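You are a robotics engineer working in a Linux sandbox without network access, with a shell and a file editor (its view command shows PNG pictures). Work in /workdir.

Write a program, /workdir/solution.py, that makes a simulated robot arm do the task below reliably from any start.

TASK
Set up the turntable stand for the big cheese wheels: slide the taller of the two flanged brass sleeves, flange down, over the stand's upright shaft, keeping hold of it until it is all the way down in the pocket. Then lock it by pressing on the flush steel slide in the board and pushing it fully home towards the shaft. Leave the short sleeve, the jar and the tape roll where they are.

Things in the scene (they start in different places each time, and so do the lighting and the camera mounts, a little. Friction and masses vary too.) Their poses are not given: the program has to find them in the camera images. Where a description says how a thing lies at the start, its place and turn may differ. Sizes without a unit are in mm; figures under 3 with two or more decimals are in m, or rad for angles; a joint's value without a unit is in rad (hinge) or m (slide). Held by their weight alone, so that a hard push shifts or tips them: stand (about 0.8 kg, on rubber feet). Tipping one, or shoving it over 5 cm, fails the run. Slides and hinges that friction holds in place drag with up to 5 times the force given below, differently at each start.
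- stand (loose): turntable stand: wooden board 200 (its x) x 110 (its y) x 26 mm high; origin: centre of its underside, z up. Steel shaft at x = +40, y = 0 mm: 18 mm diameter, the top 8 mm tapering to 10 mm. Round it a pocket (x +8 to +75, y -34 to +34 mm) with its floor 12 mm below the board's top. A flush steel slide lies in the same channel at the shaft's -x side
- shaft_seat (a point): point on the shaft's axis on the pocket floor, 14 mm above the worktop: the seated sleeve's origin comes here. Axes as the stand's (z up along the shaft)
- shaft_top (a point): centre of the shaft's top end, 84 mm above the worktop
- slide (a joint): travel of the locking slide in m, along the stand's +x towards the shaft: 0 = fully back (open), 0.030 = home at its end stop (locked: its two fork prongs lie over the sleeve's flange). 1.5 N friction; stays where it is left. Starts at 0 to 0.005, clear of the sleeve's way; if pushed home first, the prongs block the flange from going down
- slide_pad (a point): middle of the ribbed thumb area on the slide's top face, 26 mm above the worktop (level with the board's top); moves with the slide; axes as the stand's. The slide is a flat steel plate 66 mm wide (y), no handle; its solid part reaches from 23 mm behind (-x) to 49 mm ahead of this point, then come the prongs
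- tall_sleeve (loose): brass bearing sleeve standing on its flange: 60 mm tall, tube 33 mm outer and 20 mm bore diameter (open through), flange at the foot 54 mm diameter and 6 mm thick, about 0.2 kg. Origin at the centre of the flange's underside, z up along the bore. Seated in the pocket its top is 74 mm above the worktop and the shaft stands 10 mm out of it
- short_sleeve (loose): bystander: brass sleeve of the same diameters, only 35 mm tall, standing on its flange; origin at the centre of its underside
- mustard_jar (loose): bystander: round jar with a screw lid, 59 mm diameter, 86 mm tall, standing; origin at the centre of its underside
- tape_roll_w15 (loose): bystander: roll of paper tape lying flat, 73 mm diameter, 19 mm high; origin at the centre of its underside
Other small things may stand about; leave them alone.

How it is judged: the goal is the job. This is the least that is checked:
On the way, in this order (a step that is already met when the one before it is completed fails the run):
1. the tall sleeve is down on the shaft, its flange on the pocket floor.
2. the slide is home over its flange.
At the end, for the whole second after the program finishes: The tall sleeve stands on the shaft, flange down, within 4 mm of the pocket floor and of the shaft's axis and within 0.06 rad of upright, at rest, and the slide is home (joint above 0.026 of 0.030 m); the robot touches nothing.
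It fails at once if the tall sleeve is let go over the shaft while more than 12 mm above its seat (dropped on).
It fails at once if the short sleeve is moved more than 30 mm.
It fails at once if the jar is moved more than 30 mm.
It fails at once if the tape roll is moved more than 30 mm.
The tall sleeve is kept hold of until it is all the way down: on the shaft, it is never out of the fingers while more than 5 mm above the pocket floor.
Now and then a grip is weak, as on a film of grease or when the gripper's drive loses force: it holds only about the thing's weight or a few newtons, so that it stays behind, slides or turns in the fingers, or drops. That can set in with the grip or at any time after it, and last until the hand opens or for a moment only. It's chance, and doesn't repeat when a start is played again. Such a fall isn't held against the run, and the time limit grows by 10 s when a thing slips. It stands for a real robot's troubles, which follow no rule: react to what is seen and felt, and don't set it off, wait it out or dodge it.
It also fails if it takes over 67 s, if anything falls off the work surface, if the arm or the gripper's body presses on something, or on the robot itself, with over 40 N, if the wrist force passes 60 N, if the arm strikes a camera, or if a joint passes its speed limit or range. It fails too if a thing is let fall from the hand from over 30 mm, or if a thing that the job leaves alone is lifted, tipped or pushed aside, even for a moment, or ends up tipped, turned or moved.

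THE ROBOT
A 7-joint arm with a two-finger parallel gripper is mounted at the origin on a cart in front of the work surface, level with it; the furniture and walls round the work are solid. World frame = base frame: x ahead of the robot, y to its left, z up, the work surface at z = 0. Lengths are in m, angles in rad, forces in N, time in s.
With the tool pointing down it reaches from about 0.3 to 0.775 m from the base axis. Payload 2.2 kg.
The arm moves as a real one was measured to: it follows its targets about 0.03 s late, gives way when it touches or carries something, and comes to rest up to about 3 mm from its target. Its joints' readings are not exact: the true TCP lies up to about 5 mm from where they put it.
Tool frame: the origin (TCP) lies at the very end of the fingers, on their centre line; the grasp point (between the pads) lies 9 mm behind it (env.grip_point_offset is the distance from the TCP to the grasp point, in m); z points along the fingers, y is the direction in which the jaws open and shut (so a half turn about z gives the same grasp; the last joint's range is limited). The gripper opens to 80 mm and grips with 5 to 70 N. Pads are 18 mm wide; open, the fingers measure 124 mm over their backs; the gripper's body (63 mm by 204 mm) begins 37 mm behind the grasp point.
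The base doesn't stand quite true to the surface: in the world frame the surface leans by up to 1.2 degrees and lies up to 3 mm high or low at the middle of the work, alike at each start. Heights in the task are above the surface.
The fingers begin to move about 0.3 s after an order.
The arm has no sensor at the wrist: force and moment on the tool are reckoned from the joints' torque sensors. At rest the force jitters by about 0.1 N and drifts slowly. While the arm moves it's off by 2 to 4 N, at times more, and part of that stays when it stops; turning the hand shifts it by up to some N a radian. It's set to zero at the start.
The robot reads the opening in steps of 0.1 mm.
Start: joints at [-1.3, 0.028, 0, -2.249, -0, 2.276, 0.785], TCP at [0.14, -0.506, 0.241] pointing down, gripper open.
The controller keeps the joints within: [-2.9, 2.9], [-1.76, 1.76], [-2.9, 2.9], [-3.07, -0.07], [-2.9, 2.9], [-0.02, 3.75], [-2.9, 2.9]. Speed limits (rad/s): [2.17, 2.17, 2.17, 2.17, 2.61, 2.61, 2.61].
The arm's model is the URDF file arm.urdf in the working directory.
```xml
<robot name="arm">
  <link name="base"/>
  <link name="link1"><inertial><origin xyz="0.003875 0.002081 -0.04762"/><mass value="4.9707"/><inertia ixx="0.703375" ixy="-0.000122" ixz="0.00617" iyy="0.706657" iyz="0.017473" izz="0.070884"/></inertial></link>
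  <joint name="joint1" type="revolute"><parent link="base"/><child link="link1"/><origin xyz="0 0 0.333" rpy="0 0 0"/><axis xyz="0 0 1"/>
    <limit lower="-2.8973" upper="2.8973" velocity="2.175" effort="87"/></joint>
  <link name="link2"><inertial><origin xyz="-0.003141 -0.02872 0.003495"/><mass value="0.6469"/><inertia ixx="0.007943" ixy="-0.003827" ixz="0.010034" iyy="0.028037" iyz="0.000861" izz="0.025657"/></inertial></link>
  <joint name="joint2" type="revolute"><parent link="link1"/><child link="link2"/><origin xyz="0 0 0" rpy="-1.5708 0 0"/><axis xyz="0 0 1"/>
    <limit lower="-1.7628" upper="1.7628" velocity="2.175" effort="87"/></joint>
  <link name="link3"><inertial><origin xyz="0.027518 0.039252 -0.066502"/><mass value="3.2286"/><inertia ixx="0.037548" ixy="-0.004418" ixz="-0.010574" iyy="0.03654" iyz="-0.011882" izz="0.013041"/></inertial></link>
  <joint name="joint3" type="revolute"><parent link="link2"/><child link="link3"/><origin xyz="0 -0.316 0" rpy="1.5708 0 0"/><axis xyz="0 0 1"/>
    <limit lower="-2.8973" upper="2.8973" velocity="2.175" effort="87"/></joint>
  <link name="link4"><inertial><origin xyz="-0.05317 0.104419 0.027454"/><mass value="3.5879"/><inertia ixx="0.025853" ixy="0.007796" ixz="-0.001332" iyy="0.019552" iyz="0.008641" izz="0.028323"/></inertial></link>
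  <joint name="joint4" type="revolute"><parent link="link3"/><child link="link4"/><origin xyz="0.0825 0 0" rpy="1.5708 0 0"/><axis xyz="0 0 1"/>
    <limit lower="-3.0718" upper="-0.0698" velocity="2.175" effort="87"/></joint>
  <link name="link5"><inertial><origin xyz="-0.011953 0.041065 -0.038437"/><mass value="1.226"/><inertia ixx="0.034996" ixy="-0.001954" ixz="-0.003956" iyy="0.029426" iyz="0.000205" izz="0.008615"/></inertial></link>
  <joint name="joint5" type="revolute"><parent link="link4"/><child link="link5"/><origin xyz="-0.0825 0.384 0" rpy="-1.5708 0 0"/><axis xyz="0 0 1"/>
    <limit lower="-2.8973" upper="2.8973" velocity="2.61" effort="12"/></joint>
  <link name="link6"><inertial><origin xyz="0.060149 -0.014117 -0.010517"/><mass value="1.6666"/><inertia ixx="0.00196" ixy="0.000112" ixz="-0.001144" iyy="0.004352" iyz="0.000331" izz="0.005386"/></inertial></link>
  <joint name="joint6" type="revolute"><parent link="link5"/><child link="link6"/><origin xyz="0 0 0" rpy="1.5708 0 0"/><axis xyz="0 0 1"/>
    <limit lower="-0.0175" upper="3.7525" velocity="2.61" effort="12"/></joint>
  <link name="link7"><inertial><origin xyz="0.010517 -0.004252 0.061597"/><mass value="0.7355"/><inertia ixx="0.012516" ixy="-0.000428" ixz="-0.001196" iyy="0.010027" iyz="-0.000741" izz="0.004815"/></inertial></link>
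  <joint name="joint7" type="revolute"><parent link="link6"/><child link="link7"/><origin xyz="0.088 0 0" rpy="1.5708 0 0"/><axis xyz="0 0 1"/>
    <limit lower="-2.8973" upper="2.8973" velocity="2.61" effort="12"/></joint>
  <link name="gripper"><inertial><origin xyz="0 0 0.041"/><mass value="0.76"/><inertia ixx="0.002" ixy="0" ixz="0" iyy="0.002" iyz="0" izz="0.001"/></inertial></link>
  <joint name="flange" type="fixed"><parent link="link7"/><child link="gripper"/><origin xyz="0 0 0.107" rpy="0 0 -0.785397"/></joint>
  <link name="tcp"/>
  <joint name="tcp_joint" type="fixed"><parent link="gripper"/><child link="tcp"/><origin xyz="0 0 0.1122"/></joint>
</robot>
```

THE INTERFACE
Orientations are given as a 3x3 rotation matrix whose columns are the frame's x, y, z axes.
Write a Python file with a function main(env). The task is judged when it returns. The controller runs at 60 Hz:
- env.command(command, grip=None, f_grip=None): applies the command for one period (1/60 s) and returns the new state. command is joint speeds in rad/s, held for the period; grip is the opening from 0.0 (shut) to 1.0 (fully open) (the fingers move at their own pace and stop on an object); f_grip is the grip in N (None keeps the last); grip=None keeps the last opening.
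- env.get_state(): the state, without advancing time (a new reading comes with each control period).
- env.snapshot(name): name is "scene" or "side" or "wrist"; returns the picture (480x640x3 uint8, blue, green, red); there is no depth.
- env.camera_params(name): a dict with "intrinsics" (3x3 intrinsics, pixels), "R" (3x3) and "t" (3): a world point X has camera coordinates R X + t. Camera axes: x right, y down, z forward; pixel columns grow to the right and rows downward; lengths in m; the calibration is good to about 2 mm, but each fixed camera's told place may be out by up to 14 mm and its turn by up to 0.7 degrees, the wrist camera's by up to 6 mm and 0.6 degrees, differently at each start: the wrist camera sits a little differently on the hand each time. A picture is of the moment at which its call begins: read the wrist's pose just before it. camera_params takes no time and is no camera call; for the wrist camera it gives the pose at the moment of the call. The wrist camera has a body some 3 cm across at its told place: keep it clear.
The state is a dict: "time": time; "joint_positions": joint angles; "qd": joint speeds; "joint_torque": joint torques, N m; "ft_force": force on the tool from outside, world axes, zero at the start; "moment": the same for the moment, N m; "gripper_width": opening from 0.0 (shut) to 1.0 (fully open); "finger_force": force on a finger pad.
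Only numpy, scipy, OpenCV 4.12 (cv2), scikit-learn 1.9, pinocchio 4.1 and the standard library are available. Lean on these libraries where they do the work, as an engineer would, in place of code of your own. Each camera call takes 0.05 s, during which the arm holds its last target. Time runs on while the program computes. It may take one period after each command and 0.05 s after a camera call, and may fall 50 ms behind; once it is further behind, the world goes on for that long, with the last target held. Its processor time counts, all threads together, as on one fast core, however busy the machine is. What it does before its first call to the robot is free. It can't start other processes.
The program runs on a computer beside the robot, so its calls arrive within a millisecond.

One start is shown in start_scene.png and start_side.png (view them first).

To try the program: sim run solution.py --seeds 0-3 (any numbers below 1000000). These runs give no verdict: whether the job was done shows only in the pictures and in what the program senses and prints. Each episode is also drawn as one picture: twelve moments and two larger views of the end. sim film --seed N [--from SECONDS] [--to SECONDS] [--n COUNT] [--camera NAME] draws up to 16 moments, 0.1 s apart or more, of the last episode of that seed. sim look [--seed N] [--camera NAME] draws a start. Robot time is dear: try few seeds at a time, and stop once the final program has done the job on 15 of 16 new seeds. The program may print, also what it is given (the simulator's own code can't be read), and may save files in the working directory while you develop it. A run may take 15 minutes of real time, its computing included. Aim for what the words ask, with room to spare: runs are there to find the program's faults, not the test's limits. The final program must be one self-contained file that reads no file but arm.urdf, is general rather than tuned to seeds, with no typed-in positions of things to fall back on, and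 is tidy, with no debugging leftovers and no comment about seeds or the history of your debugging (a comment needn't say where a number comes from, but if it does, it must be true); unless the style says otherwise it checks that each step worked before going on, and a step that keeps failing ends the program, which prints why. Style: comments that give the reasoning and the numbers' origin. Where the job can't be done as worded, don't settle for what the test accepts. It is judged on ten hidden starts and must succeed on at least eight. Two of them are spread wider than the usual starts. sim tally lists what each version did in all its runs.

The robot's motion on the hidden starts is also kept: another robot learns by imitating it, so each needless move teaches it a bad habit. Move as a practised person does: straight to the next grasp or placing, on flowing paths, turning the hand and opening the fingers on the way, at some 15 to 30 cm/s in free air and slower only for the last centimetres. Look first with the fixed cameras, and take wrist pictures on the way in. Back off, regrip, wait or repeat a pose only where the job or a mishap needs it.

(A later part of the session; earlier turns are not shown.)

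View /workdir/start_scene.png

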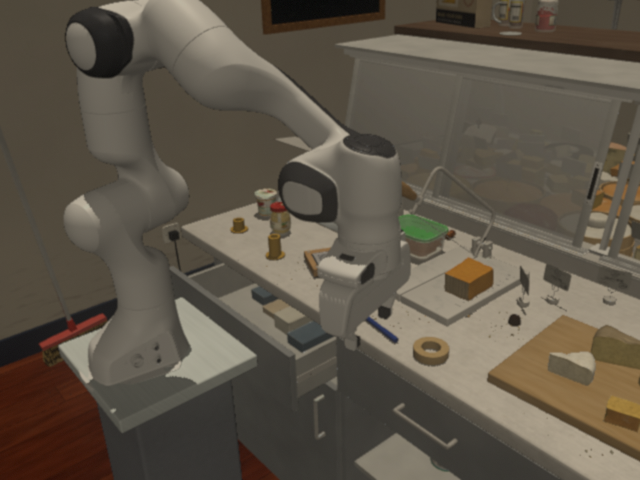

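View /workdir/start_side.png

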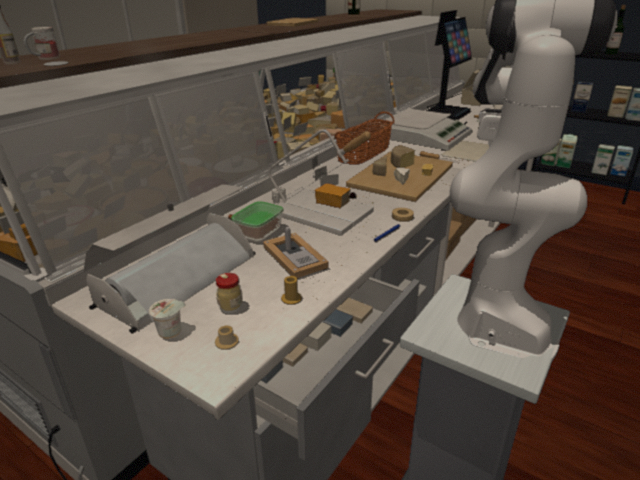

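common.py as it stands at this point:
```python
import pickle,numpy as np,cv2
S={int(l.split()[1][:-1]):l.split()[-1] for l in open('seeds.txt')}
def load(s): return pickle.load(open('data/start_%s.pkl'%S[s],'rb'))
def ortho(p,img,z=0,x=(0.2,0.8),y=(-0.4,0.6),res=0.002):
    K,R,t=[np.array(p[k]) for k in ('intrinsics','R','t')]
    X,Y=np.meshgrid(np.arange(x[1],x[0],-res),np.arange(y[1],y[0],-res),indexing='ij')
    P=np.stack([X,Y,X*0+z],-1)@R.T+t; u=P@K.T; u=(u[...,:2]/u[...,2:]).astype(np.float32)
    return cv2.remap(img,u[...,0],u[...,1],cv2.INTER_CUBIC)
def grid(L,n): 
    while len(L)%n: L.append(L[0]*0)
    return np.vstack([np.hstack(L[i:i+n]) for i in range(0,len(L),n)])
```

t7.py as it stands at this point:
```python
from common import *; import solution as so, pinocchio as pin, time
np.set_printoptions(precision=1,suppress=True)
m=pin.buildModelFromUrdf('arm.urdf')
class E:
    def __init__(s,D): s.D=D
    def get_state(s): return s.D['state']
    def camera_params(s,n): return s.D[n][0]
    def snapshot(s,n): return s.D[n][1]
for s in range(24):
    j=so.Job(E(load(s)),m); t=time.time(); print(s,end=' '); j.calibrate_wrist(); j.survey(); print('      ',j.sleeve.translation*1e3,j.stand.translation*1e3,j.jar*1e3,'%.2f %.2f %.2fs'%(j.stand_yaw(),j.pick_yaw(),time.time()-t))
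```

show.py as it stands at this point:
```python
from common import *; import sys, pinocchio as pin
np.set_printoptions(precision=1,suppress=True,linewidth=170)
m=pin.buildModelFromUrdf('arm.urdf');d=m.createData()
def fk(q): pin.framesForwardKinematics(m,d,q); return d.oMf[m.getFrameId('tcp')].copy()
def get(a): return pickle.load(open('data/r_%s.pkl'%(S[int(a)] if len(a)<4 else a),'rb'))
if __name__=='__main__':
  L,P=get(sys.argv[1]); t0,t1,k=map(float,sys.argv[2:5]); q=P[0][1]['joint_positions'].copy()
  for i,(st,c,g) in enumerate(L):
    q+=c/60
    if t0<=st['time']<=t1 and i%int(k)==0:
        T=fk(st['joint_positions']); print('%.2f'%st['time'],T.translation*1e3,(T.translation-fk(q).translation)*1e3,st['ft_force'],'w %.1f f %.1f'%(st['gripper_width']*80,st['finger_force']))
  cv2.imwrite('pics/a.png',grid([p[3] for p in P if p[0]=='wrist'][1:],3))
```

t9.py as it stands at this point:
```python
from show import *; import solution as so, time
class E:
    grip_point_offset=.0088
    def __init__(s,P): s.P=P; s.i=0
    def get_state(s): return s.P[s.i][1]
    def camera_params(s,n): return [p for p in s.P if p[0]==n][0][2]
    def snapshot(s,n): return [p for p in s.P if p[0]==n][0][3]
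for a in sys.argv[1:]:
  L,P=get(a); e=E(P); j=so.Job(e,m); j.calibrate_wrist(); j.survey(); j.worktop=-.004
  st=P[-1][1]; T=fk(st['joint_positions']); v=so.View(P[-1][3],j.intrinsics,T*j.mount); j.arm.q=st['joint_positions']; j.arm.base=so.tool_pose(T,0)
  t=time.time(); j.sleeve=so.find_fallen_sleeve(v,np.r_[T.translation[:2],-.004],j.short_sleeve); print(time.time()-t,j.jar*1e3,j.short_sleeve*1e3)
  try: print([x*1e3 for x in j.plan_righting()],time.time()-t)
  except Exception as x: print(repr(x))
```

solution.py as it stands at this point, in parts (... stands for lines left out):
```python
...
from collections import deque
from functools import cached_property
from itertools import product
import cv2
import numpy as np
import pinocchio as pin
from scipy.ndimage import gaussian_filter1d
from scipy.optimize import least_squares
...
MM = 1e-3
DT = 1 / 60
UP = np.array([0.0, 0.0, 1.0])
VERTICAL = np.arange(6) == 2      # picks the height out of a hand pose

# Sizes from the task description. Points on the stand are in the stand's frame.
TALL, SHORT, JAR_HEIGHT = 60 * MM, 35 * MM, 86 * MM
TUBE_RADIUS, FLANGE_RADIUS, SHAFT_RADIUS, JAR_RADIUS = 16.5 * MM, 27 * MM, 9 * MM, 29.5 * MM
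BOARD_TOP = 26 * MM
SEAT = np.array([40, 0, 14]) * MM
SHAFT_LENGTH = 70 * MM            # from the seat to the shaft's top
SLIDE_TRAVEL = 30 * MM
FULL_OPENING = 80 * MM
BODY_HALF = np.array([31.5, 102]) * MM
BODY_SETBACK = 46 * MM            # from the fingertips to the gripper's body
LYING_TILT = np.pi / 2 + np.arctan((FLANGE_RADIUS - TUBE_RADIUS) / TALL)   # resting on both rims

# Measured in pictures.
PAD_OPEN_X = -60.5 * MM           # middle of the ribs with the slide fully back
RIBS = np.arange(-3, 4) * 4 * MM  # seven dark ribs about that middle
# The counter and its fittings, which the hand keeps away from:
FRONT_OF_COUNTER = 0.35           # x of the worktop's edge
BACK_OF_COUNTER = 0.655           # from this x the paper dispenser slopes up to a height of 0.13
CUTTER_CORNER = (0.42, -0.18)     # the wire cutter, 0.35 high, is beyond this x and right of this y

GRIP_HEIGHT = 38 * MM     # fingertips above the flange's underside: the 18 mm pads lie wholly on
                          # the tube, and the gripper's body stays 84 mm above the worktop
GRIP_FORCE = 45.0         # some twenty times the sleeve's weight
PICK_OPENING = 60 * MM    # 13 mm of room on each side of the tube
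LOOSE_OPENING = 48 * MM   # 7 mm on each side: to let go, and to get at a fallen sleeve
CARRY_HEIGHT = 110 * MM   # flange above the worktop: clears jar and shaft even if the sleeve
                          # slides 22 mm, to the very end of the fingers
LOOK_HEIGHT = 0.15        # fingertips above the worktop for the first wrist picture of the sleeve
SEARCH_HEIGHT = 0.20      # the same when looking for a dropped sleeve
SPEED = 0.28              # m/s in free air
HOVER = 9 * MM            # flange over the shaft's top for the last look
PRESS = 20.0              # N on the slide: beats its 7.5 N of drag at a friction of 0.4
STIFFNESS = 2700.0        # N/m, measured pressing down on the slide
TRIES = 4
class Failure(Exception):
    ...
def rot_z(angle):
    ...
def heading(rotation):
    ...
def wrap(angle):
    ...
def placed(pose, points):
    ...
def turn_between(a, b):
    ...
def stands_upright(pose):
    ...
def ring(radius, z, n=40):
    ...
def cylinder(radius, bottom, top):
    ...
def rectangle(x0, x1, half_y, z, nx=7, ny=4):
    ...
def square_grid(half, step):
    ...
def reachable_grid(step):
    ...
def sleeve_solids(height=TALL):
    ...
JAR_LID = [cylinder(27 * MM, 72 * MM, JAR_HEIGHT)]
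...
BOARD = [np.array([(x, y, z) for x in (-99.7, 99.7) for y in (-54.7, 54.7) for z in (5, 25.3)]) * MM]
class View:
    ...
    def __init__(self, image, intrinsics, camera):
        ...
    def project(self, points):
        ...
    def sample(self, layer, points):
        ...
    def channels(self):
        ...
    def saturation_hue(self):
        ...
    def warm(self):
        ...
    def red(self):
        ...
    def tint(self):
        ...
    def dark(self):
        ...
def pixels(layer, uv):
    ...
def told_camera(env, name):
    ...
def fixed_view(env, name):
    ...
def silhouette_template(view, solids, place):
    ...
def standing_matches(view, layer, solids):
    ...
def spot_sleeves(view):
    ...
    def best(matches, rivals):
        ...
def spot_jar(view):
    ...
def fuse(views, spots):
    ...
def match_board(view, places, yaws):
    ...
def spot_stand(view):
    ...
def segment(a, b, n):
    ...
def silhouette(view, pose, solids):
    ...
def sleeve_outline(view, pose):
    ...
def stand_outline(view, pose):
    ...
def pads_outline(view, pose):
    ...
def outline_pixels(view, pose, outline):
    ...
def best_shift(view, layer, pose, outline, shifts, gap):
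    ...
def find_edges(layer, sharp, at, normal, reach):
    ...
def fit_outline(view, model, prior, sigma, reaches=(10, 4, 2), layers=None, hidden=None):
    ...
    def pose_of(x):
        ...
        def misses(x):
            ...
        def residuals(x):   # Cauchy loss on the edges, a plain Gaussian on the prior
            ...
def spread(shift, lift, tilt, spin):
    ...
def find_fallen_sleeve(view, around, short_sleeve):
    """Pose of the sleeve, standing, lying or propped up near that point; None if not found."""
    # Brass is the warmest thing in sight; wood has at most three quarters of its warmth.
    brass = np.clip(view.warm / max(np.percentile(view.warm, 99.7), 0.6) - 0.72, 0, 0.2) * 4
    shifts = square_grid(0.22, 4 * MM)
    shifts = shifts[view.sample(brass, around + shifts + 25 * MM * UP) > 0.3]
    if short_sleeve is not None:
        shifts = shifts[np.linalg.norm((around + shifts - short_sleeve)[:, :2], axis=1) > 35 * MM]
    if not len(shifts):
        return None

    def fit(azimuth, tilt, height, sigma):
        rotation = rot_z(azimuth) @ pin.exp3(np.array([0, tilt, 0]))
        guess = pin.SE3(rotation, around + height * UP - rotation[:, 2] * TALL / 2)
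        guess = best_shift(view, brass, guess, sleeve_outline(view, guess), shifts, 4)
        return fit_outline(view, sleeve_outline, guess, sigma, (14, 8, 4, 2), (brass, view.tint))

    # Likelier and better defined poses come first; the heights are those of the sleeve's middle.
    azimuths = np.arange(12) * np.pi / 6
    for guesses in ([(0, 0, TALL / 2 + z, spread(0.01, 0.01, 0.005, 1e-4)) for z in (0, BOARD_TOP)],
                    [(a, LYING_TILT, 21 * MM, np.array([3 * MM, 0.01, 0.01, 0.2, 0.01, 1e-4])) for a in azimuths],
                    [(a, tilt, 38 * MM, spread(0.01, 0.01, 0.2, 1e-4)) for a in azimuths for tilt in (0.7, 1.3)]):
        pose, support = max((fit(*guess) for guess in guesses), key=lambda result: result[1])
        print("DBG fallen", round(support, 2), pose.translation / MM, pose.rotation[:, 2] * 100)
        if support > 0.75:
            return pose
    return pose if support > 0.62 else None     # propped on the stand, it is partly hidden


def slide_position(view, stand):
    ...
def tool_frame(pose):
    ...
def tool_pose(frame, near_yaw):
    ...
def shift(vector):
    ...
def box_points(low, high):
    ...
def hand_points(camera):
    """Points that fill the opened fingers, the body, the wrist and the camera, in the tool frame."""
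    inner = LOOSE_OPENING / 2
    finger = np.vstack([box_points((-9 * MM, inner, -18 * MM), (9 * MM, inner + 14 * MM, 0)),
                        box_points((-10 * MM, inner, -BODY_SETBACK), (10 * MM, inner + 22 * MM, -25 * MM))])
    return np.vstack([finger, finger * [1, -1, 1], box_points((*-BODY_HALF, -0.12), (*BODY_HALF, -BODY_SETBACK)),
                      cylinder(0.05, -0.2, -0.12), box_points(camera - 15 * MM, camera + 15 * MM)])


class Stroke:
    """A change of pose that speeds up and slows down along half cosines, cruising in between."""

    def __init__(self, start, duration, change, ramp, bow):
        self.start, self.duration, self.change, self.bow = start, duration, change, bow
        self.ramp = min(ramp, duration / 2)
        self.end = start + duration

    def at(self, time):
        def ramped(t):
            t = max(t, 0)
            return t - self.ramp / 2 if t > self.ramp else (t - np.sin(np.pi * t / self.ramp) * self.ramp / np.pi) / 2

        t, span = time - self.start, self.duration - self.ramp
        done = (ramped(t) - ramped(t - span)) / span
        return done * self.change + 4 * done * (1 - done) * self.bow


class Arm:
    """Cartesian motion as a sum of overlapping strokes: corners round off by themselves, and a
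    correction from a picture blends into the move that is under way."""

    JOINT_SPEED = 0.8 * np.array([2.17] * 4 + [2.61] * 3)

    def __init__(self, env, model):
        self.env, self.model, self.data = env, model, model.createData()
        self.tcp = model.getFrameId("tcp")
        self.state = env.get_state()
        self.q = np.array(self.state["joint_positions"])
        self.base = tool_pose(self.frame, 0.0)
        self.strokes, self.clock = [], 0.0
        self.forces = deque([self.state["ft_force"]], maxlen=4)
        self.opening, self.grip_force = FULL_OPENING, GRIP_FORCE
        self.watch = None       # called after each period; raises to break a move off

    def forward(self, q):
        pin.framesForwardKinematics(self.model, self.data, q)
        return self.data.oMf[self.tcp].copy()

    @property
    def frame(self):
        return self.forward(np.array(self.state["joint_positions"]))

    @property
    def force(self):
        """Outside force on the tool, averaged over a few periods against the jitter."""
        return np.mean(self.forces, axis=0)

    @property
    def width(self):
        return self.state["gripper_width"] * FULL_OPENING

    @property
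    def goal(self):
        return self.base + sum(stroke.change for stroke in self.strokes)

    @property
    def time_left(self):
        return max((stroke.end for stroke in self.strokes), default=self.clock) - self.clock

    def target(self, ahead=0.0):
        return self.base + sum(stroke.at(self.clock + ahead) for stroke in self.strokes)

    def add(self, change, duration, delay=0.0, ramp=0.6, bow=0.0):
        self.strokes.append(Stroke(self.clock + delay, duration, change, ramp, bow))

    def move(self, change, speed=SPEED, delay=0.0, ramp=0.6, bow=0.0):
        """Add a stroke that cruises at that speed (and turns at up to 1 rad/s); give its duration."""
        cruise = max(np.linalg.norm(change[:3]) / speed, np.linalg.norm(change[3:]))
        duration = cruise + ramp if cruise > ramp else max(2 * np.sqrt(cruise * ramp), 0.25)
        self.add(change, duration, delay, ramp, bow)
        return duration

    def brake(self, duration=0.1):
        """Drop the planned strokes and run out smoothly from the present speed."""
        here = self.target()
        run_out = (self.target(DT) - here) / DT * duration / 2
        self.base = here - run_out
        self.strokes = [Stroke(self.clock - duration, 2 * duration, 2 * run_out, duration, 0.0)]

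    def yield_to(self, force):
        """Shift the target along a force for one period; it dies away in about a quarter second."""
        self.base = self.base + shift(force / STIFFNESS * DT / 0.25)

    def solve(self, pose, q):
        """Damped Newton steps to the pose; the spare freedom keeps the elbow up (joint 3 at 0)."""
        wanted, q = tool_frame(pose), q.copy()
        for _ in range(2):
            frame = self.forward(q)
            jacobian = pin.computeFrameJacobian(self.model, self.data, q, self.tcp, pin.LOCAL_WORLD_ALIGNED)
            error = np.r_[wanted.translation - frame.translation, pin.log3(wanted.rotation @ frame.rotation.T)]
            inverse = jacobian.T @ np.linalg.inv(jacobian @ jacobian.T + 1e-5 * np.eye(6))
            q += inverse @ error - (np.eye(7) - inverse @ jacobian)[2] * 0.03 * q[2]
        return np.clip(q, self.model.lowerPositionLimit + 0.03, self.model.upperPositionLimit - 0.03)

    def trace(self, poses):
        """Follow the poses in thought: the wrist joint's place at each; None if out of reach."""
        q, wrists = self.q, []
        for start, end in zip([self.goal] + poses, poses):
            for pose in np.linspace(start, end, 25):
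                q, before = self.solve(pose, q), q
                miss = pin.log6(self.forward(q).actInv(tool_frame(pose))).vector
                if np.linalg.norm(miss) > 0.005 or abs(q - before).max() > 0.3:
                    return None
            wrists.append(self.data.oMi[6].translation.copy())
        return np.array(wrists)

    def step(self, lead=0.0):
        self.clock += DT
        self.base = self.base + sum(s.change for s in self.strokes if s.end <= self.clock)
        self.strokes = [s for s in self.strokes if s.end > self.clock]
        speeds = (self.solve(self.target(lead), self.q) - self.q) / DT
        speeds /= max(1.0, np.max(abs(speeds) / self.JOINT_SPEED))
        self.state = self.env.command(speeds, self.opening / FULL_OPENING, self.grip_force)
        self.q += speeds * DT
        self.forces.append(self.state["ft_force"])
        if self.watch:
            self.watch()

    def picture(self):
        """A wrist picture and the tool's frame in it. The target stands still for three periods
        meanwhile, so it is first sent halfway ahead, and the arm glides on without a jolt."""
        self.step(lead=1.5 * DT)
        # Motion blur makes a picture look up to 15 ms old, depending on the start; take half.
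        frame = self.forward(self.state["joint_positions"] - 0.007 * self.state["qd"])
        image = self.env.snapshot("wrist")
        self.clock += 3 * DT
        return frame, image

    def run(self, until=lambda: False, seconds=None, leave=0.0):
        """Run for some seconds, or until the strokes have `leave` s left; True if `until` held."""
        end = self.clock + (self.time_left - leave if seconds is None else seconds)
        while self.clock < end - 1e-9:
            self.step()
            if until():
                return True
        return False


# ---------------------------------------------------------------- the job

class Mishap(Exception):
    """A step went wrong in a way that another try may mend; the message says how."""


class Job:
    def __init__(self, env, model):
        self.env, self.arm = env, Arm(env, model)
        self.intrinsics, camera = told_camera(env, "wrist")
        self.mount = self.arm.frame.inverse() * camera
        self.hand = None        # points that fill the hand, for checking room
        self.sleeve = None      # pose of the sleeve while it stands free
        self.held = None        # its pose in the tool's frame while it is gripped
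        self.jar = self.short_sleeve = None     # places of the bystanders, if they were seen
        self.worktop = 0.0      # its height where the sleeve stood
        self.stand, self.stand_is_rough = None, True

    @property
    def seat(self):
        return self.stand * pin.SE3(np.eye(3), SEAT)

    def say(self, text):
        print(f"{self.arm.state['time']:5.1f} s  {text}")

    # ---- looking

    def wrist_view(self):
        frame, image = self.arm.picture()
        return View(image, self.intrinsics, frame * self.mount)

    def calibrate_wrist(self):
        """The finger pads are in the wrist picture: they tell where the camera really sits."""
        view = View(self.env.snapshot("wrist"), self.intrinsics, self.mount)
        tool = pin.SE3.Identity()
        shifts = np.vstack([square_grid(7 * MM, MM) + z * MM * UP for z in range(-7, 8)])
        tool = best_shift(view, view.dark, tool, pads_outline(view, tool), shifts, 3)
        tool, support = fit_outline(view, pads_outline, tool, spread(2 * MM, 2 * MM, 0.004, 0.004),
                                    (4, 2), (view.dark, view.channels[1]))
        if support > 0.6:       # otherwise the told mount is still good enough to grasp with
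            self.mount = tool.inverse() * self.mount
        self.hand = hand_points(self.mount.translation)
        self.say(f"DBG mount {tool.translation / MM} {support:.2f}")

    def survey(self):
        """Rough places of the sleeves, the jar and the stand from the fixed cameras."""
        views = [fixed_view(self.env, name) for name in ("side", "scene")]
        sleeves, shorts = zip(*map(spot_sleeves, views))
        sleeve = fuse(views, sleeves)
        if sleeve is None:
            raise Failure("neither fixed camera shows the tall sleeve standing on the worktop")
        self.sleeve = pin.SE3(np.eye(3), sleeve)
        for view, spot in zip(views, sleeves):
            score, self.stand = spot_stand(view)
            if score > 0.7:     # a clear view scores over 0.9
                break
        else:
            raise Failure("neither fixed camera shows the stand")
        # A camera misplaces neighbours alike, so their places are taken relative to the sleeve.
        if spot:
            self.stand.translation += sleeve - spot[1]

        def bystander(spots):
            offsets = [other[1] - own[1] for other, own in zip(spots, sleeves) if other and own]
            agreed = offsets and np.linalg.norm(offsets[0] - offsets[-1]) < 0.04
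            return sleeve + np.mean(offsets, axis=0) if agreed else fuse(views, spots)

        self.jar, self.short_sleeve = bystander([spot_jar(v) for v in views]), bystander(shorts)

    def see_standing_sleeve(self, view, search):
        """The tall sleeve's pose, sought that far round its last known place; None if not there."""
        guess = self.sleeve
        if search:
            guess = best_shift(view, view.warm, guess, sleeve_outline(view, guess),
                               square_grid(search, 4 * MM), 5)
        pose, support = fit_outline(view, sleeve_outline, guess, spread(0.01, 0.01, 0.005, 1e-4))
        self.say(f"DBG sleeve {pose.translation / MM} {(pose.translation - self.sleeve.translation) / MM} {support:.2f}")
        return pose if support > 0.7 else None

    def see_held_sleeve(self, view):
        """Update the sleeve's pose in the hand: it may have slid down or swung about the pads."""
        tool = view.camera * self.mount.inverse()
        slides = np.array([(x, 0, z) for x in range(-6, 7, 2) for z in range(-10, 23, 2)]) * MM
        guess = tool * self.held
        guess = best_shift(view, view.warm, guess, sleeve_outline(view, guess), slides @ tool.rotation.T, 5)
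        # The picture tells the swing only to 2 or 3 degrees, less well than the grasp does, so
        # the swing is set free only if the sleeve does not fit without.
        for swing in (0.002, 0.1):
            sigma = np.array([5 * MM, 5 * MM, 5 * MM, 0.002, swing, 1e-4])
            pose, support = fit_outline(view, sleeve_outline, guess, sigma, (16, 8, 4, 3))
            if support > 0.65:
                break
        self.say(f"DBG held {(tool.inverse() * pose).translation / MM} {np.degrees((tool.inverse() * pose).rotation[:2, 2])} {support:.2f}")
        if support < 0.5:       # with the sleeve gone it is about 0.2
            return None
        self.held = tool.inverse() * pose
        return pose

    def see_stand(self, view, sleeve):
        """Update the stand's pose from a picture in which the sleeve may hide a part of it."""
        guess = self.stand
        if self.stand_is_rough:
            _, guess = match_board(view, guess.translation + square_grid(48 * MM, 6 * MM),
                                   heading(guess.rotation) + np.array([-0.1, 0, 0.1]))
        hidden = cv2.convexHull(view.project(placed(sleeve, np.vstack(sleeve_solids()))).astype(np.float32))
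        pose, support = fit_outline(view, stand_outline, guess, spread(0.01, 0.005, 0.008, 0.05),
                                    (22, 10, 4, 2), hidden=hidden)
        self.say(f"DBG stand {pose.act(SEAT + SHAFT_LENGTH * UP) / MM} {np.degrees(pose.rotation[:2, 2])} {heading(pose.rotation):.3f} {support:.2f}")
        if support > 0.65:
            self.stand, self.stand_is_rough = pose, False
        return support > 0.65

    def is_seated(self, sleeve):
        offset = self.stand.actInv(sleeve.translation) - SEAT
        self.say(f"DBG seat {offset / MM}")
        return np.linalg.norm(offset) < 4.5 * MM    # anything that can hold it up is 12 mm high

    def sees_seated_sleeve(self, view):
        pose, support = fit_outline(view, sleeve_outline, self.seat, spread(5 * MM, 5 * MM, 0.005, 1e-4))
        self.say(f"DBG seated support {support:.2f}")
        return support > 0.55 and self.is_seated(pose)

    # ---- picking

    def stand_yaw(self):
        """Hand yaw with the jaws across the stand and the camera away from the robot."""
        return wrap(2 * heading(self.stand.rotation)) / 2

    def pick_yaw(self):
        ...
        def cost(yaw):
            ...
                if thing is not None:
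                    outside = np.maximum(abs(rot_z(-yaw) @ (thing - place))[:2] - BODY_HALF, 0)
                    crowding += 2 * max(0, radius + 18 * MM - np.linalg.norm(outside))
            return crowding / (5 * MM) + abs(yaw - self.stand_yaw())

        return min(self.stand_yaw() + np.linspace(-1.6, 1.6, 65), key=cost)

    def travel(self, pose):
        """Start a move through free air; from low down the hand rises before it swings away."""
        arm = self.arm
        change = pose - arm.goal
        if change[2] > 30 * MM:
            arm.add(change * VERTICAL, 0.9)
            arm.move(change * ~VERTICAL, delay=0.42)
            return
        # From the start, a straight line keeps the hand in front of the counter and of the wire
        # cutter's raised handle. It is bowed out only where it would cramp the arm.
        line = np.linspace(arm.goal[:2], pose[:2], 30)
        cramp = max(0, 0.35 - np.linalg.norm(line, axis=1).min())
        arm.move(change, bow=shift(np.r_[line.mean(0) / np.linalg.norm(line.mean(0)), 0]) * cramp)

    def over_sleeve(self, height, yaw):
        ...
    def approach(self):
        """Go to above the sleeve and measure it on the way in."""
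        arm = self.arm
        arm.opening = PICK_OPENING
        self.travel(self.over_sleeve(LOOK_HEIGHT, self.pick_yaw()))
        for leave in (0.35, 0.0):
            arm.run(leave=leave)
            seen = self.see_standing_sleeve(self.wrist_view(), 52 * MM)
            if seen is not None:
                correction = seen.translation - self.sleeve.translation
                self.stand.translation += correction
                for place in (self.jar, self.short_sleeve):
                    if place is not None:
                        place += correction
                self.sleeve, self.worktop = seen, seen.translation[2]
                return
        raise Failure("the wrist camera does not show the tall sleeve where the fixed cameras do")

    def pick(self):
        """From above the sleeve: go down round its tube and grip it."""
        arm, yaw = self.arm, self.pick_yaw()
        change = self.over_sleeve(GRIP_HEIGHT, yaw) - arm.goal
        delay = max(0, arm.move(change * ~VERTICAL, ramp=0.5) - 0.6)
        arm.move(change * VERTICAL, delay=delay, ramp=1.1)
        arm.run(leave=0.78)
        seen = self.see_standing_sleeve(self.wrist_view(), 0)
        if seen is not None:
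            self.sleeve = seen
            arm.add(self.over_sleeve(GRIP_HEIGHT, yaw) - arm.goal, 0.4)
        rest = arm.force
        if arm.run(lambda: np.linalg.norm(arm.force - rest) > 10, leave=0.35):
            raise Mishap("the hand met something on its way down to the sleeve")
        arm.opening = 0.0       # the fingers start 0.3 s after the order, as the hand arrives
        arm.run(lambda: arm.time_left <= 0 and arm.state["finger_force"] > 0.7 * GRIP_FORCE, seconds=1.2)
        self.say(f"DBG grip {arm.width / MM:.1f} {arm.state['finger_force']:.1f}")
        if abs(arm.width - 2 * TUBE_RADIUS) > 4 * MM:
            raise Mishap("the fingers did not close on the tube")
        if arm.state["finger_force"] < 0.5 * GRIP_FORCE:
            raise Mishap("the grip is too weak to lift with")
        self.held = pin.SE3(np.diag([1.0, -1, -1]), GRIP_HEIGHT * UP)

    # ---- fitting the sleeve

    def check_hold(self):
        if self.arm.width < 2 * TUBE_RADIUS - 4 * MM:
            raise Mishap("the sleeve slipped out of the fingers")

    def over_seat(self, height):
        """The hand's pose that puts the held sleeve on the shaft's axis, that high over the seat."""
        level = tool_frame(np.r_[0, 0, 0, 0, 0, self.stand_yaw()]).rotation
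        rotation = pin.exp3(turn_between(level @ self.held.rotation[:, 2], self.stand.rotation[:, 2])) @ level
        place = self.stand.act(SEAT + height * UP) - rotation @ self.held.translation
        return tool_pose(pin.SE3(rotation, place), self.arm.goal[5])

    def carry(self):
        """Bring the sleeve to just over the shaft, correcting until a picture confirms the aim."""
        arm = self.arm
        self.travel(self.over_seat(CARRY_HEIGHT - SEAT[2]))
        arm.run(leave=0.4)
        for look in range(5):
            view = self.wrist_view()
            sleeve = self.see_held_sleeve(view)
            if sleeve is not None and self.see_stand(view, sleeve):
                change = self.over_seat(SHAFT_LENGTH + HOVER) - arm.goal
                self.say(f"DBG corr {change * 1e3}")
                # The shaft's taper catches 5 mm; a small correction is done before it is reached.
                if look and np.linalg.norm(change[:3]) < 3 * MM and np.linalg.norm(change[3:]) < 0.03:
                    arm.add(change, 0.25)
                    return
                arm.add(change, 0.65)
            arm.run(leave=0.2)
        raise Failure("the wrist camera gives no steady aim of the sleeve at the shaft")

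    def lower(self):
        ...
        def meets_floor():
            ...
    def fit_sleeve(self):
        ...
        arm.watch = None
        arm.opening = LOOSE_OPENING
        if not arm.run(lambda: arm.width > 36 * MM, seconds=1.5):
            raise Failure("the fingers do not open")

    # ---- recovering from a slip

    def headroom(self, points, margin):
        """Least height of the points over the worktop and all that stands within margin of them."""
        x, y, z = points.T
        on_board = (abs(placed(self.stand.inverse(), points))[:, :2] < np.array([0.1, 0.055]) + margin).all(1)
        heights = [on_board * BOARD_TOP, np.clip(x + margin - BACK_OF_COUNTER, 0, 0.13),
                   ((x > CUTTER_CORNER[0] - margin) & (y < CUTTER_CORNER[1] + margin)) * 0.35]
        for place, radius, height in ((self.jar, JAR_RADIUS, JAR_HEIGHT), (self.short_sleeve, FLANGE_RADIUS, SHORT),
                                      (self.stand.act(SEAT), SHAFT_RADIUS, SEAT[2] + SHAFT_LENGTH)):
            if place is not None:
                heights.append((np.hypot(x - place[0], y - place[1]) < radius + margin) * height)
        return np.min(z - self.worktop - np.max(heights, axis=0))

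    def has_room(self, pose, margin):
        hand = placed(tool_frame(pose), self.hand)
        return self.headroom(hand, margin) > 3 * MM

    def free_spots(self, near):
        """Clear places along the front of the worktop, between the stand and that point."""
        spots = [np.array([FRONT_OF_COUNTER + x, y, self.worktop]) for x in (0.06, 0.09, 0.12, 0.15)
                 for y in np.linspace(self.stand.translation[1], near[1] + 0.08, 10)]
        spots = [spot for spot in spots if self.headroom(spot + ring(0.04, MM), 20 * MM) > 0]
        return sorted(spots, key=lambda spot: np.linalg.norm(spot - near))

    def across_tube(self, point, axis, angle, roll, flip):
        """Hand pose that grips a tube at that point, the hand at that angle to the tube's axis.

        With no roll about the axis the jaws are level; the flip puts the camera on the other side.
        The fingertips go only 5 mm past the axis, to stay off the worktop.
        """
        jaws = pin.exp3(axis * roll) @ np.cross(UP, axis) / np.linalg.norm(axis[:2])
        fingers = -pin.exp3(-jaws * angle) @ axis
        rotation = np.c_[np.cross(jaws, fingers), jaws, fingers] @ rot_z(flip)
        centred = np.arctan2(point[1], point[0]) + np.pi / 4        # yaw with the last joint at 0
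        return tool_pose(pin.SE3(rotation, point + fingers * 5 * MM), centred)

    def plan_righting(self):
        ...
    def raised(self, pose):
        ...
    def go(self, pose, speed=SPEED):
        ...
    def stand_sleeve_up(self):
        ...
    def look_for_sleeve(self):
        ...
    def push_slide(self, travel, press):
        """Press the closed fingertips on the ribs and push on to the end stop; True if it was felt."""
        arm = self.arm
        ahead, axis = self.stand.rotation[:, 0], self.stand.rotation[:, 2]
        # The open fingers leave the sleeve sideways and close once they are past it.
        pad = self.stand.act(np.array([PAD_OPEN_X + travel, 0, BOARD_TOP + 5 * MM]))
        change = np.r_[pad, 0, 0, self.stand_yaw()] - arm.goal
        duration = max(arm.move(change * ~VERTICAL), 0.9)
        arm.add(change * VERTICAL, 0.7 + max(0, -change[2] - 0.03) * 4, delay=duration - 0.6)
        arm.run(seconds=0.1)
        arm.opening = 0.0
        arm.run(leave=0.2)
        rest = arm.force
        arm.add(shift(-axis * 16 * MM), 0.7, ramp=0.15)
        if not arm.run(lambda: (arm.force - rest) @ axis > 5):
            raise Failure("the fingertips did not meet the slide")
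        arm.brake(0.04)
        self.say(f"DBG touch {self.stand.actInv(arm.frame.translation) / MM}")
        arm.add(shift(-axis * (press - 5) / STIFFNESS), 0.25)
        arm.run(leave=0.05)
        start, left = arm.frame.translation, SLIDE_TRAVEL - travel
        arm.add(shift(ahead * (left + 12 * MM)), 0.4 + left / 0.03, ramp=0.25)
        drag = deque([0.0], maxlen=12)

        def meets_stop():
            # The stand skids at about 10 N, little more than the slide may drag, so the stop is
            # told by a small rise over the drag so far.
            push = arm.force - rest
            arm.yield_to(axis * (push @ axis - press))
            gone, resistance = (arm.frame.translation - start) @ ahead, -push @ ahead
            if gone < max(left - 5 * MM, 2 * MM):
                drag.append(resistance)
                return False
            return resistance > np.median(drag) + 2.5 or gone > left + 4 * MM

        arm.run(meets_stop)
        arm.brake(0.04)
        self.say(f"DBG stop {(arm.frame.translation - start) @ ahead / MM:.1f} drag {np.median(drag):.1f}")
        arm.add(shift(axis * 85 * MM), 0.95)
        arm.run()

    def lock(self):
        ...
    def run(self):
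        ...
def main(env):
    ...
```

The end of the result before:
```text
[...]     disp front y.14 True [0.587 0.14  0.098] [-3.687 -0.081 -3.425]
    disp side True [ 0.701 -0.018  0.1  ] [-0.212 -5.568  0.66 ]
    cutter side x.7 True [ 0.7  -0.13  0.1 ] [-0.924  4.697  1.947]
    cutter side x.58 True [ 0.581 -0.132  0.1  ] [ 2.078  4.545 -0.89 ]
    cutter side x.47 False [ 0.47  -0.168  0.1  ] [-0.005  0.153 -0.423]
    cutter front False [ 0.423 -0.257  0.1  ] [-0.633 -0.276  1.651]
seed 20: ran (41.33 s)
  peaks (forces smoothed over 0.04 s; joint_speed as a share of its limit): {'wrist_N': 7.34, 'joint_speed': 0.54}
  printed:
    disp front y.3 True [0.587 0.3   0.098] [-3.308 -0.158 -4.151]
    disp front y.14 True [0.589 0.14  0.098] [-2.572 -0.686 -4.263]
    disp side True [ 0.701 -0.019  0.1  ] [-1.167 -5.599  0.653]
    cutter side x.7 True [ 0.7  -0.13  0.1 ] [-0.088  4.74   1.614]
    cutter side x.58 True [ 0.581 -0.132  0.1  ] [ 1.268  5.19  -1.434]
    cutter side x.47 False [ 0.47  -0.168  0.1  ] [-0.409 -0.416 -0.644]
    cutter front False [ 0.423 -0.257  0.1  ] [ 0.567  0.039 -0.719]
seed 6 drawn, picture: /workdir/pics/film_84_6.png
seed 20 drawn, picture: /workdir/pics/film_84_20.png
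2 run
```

```bash
cd /workdir; python - <<'E'
s=open('solution.py').read()
def rep(a,b):
    global s
    assert s.count(a)==1,a
    s=s.replace(a,b)
def between(a,b,new):
    global s
    i=s.index(a); j=s.index(b,i); s=s[:i]+new+s[j:]
between("# The counter and its fittings","\nGRIP_HEIGHT",'''
# The counter's edge, and keep-out boxes (x from, y from, y to, height) round the fittings at its
# back. Their faces were found in pictures and by touch, and rounded outwards.
FRONT_OF_COUNTER = 0.35
FITTINGS = ((0.67, 0.08, 0.60, 0.23),       # paper dispenser
            (0.67, -0.12, 0.08, 0.08),      # tub
            (0.43, -0.45, -0.22, 0.35))     # wire cutter with its raised handle
''')
rep("TUBE_RADIUS, FLANGE_RADIUS, SHAFT_RADIUS, JAR_RADIUS = 16.5 * MM, 27 * MM, 9 * MM, 29.5 * MM","TUBE_RADIUS, FLANGE_RADIUS, JAR_RADIUS = 16.5 * MM, 27 * MM, 29.5 * MM")
between("    shifts = square_grid(0.22","    # Likelier",'''    grid = square_grid(0.22, 4 * MM)

    def fit(azimuth, tilt, height, sigma):
        middles = view.project(around + grid + height * UP)
        likely = pixels(brass, middles) > 0.3
        if short_sleeve is not None:
            likely &= np.linalg.norm(middles - view.project(short_sleeve + SHORT / 2 * UP), axis=1) > 45
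        if not likely.any():
            return None, 0.0
        rotation = rot_z(azimuth) @ pin.exp3(np.array([0, tilt, 0]))
        guess = pin.SE3(rotation, around + height * UP - rotation[:, 2] * TALL / 2)
        guess.translation += grid[likely].mean(0)
        guess = best_shift(view, brass, guess, sleeve_outline(view, guess), grid[likely] - grid[likely].mean(0), 4)
        return fit_outline(view, sleeve_outline, guess, sigma, (14, 8, 4, 2), (brass, view.tint))

''')
rep("[(a, tilt, 38 * MM, spread(0.01, 0.01, 0.2, 1e-4)) for a in azimuths for tilt in (0.7, 1.3)]):",
    "[(a, tilt, height, spread(0.01, 0.01, 0.2, 1e-4)) for a in azimuths\n                     for tilt, height in ((1.3, 0.038), (0.7, 0.045), (0.5, 0.105))]):")
rep("""    # Likelier and better defined poses come first; the heights are those of the sleeve's middle.
""","""    # Better defined poses come first: standing, lying, and then propped on the board or perched
    # on the shaft's tip. The heights are those of the sleeve's middle.
""")
rep("""print("DBG fallen", round(support, 2), pose.translation / MM, pose.rotation[:, 2] * 100)""","""pose and print("DBG fallen", round(support, 2), pose.translation / MM, pose.rotation[:, 2] * 100)""")
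rep("support > 0.62 else None","support > 0.65 else None")
# move the room checks ahead of picking and use them for every yaw
i=s.index("    def headroom"); j=s.index("    def has_room"); k=s.index("    def free_spots"); s=s[:i]+s[k:]
between("    # ---- picking","    def travel",'''    # ---- room for the hand

    def headroom(self, points, margin):
        """Least height of the points over the worktop and all that stands within margin of them."""
        x, y, z = points.T
        on_board = (abs(placed(self.stand.inverse(), points))[:, :2] < np.array([0.1, 0.055]) + margin).all(1)
        heights = [on_board * BOARD_TOP]
        heights += [((x > x0 - margin) & (y > y0 - margin) & (y < y1 + margin)) * h for x0, y0, y1, h in FITTINGS]
        for place, radius, height in ((self.jar, JAR_RADIUS, JAR_HEIGHT), (self.short_sleeve, FLANGE_RADIUS, SHORT),
                                      (self.stand.act(SEAT), TUBE_RADIUS, SEAT[2] + SHAFT_LENGTH)):
            if place is not None:
                heights.append((np.hypot(x - place[0], y - place[1]) < radius + margin) * height)
        return np.min(z - self.worktop - np.max(heights, axis=0))

    def clear_yaw(self, *places):
        """Yaw for the upright hand at those places: its jaws across the stand and its camera away
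        from the robot, or as near to that as keeps its body and camera clear of tall things."""
        square = wrap(2 * heading(self.stand.rotation)) / 2
        yaws = square + np.array(sorted(np.arange(-16, 17) * 0.1, key=abs))
        body = self.hand[self.hand[:, 2] <= -BODY_SETBACK + MM]
        for margin in np.array([15, 10, 5, 0, -5]) * MM:
            for yaw in yaws:
                if all(self.headroom(placed(tool_frame(np.r_[place, 0, 0, yaw]), body), margin) > 6 * MM
                       for place in places):
                    return yaw
        raise Failure("there is no room for the hand between the things on the worktop")

    # ---- picking

    def pick_yaw(self):
        return self.clear_yaw(self.sleeve.translation + GRIP_HEIGHT * UP)

''')
rep("    def across_tube(",'''    def has_room(self, pose, margin):
        return self.headroom(placed(tool_frame(pose), self.hand), margin) > 3 * MM

    def across_tube(''')
rep("def over_seat(self, height):","def over_seat(self, height, yaw):")
rep("np.r_[0, 0, 0, 0, 0, self.stand_yaw()]","np.r_[0, 0, 0, 0, 0, yaw]")
rep("""        self.travel(self.over_seat(CARRY_HEIGHT - SEAT[2]))
""","""        yaw = self.clear_yaw(self.stand.act(SEAT + GRIP_HEIGHT * UP))
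        self.travel(self.over_seat(CARRY_HEIGHT - SEAT[2], yaw))
""")
rep("""                change = self.over_seat(SHAFT_LENGTH + HOVER) - arm.goal
""","""                if look == 0:
                    yaw = self.clear_yaw(self.stand.act(SEAT + GRIP_HEIGHT * UP))
                change = self.over_seat(SHAFT_LENGTH + HOVER, yaw) - arm.goal
""")
rep("""                arm.add(change, 0.65)
""","""                arm.add(change, max(0.65, 2 * abs(change[5])))
""")
between("        # The open fingers leave the sleeve sideways","        arm.add(change * VERTICAL, 0.7 +",'''        pad = self.stand.act(np.array([PAD_OPEN_X + travel, 0, BOARD_TOP]))
        yaw = self.clear_yaw(pad, pad + ahead * (SLIDE_TRAVEL - travel))
        change = np.r_[pad + 5 * MM * axis, 0, 0, yaw] - arm.goal
        # The open fingers leave the sleeve edgeways, curve round to the slide, and close once
        # they are past the sleeve.
        across, edgeways = change[:3] * [1, 1, 0], rot_z(arm.goal[5])[:, 0]
        bow = shift(edgeways * np.copysign(np.linalg.norm(across), edgeways @ across) - across) / 4
        duration = max(arm.move(change * ~VERTICAL, bow=bow), 0.9)
''')
rep("""        arm.run(seconds=0.1)
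        arm.opening = 0.0""","""        arm.run(seconds=0.1 + (duration - 0.9) / 3)
        arm.opening = 0.0""")
open('solution.py','w').write(s)
E
cat > t7.py <<'E'
from common import *; import solution as so, pinocchio as pin, time
np.set_printoptions(precision=0,suppress=True)
m=pin.buildModelFromUrdf('arm.urdf')
class E:
    def __init__(s,D): s.D=D
    def get_state(s): return s.D['state']
    def camera_params(s,n): return s.D[n][0]
    def snapshot(s,n): return s.D[n][1]
for s in range(24):
    j=so.Job(E(load(s)),m); j.say=lambda x:0; j.calibrate_wrist(); j.survey(); t=time.time(); T=j.stand; pad=T.act(np.array([-.058,0,.026])); h=so.heading(T.rotation)
    print(s,j.sleeve.translation[:2]*1e3,T.translation[:2]*1e3,j.jar[:2]*1e3,j.short_sleeve[:2]*1e3,'%.2f | %.2f %.2f %.2f  %.3fs'%(h,j.pick_yaw()-h,j.clear_yaw(T.act(so.SEAT+.038*so.UP))-h,j.clear_yaw(pad,pad+T.rotation[:,0]*.028)-h,time.time()-t))
print(len(j.hand))
E
python t7.py; python t9.py 4 7 13 16 17 | grep -v mount
```

```text
0 [497. 431.] [484.  81.] [603. 299.] [481. 229.] -0.56 | -0.00 -0.00 -0.00  0.004s
1 [463. 297.] [498. -22.] [583. 241.] [451. 197.] 0.46 | 0.00 0.00 0.00  0.002s
2 [438. 446.] [521.  80.] [578. 276.] [476. 272.] -0.37 | 0.00 0.00 0.00  0.003s
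3 [455. 426.] [530. -73.] [599. 310.] [399. 274.] 0.08 | 0.00 0.00 0.00  0.002s
4 [461. 488.] [495.  14.] [569. 352.] [479. 240.] -0.41 | -0.00 -0.00 -0.00  0.002s
5 [428. 227.] [536. -38.] [584. 345.] [442. 399.] -0.22 | 0.00 0.00 0.00  0.002s
6 [470. 272.] [523.  86.] [602. 340.] [498. 392.] -0.04 | -0.00 -0.00 -0.00  0.002s
7 [465. 476.] [523.  31.] [559. 276.] [475. 240.] -0.33 | -0.00 -0.00 -0.00  0.002s
8 [448. 192.] [540. -61.] [552. 312.] [422. 338.] 0.23 | -0.00 -0.00 -0.00  0.003s
9 [514. 296.] [515.  74.] [586. 376.] [396. 360.] 0.37 | 0.00 0.00 0.00  0.002s
10 [411. 420.] [504.  23.] [615. 336.] [445. 262.] -0.37 | 0.00 0.00 0.00  0.002s
11 [534. 208.] [547.   9.] [560. 308.] [458. 372.] -0.52 | -0.60 0.00 0.00  0.005s
12 [571. 362.] [528.  14.] [579. 262.] [491. 232.] -0.34 | -0.30 0.00 0.00  0.022s
13 [498. 494.] [533.   6.] [564. 310.] [424. 254.] -0.12 | -0.00 -0.00 -0.00  0.002s
14 [582. 316.] [523.   5.] [478. 168.] [446. 380.] 0.34 | 0.10 0.00 0.00  0.023s
15 [483. 169.] [549.   4.] [593. 257.] [441. 385.] -0.56 | 0.20 -0.00 -0.00  0.003s
16 [502. 356.] [542. -23.] [574. 308.] [504. 188.] -0.11 | 0.00 0.00 0.00  0.004s
17 [408. 169.] [553. -49.] [590. 341.] [422. 345.] -0.14 | -0.00 -0.00 -0.00  0.004s
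18 [461. 257.] [527. -11.] [585. 311.] [485. 373.] -0.41 | -0.00 -0.00 -0.00  0.004s
19 [426. 384.] [524.  56.] [562. 362.] [514. 430.] -0.45 | 0.00 0.00 0.00  0.002s
20 [415. 324.] [540.  22.] [621. 216.] [505. 332.] 0.08 | 0.00 0.00 0.00  0.002s
21 [481. 245.] [507.  17.] [563. 293.] [445. 345.] -0.51 | 0.40 -0.00 -0.00  0.004s
22 [526. 272.] [493.  -7.] [470. 212.] [394. 396.] 0.15 | 0.30 0.00 0.00  0.004s
23 [495. 436.] [517.  73.] [589. 302.] [479. 230.] -0.37 | 0.00 0.00 0.00  0.002s
1316
DBG fallen 0.24 [597.  196.6 -11.5] [  0.   0. 100.]
DBG fallen 0.84 [563.2 213.9  25.2] [ 78.9 -58.6 -18.6]
0.5058729648590088 [568.7 352.3   0. ] [478.7 240.3   0. ]
Failure('the sleeve lies where the hand has no room to take it')
DBG fallen 0.31 [533.6  19.4   7.9] [ -0.   -0.1 100. ]
DBG fallen 0.49 [542.8  43.5  18.2] [-63.  -75.8 -17.1]
DBG fallen 1.0 [549.6  13.3  72.8] [-7.4 60.4 79.4]
2.0753817558288574 [558.8 276.3   0. ] [474.8 240.3   0. ]
Failure('the sleeve lies where the hand has no room to take it')
DBG fallen 0.78 [574.4  -4.2  13.1] [ -0.4   0.2 100. ]
0.06246495246887207 [564.  310.2   0. ] [424.  254.2   0. ]
Failure('the sleeve lies where the hand has no room to take it')
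DBG fallen 0.26 [597.   90.6  -6.6] [ -0.   0. 100.]
DBG fallen 0.81 [596.6 122.8  20.2] [ 32.3 -93.2 -16.3]
0.5197763442993164 [574. 308.   0.] [504. 188.   0.]
Failure('the sleeve lies where the hand has no room to take it')
DBG fallen 0.24 [598.9  69.1   2.2] [  0.   0. 100.]
DBG fallen 0.77 [577.4  82.9  24. ] [ 56.7 -80.6 -17.2]
0.5387923717498779 [591.9 343.3   0. ] [421.9 345.3   0. ]
Failure('the sleeve lies where the hand has no room to take it')
```

```bash
cd /workdir; python - <<'E'
s=open('solution.py').read()
def rep(a,b):
    global s
    assert s.count(a)==1,a
    s=s.replace(a,b)
rep("((x > x0 - margin) & (y > y0 - margin) & (y < y1 + margin)) * h","((x > x0) & (y > y0) & (y < y1)) * h")
rep("""((0.67, 0.08, 0.60, 0.23),       # paper dispenser
            (0.67, -0.12, 0.08, 0.08),      # tub
            (0.43, -0.45, -0.22, 0.35))     # wire""","""((0.67, 0.07, 0.60, 0.24),       # paper dispenser
            (0.66, -0.12, 0.07, 0.09),      # tub
            (0.42, -0.45, -0.215, 0.35))    # wire""")
rep('''over the worktop and all that stands within margin of them."""''','''over the worktop, its fittings and the loose things.

        The margin widens the loose things, whose places are less sure.
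        """''')
rep("self.worktop = 0.0      # its height where the sleeve stood","self.origin = None      # where the sleeve stood at first")
rep("self.sleeve, self.worktop = seen, seen.translation[2]","self.sleeve, self.origin = seen, seen.translation.copy()")
rep("        self.sleeve = pin.SE3(np.eye(3), sleeve)\n","        self.sleeve, self.origin = pin.SE3(np.eye(3), sleeve), sleeve\n")
rep("    @property\n    def seat","    @property\n    def worktop(self):\n        return self.origin[2]\n\n    @property\n    def seat")
rep("np.linspace(self.stand.translation[1], near[1] + 0.08, 10)","np.linspace(self.stand.translation[1], self.origin[1], 12)")
rep('"""Clear places along the front of the worktop, between the stand and that point."""','"""Clear places on the worktop between the stand and where the sleeve stood, nearest first."""')
open('solution.py','w').write(s)
E
sed -i 's/j.worktop=-.004/j.origin[2]=-.004/' t9.py; python t9.py 7 | tail -1
cat > t10.py <<'E'
from show import *; import solution as so, glob
exec(open('t9.py').read().split('for a in')[0])
for f in sorted(glob.glob('data/r_*'))[:40]:
  L,P=pickle.load(open(f,'rb')); e=E(P); j=so.Job(e,m); j.say=lambda x:0; j.calibrate_wrist(); j.survey()
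  st=P[3][1]; v=so.View(P[3][3],j.intrinsics,fk(st['joint_positions'])*j.mount); s=j.see_standing_sleeve(v,.052); jar=j.jar+s.translation-j.sleeve.translation
  u=v.project(jar+[0,0,.086])
  if not(60<u[0]<580 and 60<u[1]<300): continue
  mdl=lambda v,T:so.silhouette(v,T,[so.cylinder(.026,.074,.085)])
  T,sup=so.fit_outline(v,mdl,pin.SE3(np.eye(3),jar),so.spread(.02,.003,1e-4,1e-4),(30,15,6,3),(v.red,v.red))
  print((T.translation-jar)*1e3,round(sup,2),np.linalg.norm(jar-s.translation).round(3))
E
python t10.py
```

```text
[array([  546.6,    38.1,    98.4,   390.1,    47.7, -1449.2]), array([ 412.9,  312.2,   33.4, -516.1, -659.9, 2477.8])] 2.14064884185791
[-1.7  6.4 11.1] 0.88 0.106
[-2.4 -1.8 10.8] 0.9 0.087
[ -6.  -11.5  10.3] 0.86 0.095
[ 0.4 -7.1  8.9] 0.64 0.124
[-2.5  1.5  9.9] 0.95 0.1
```

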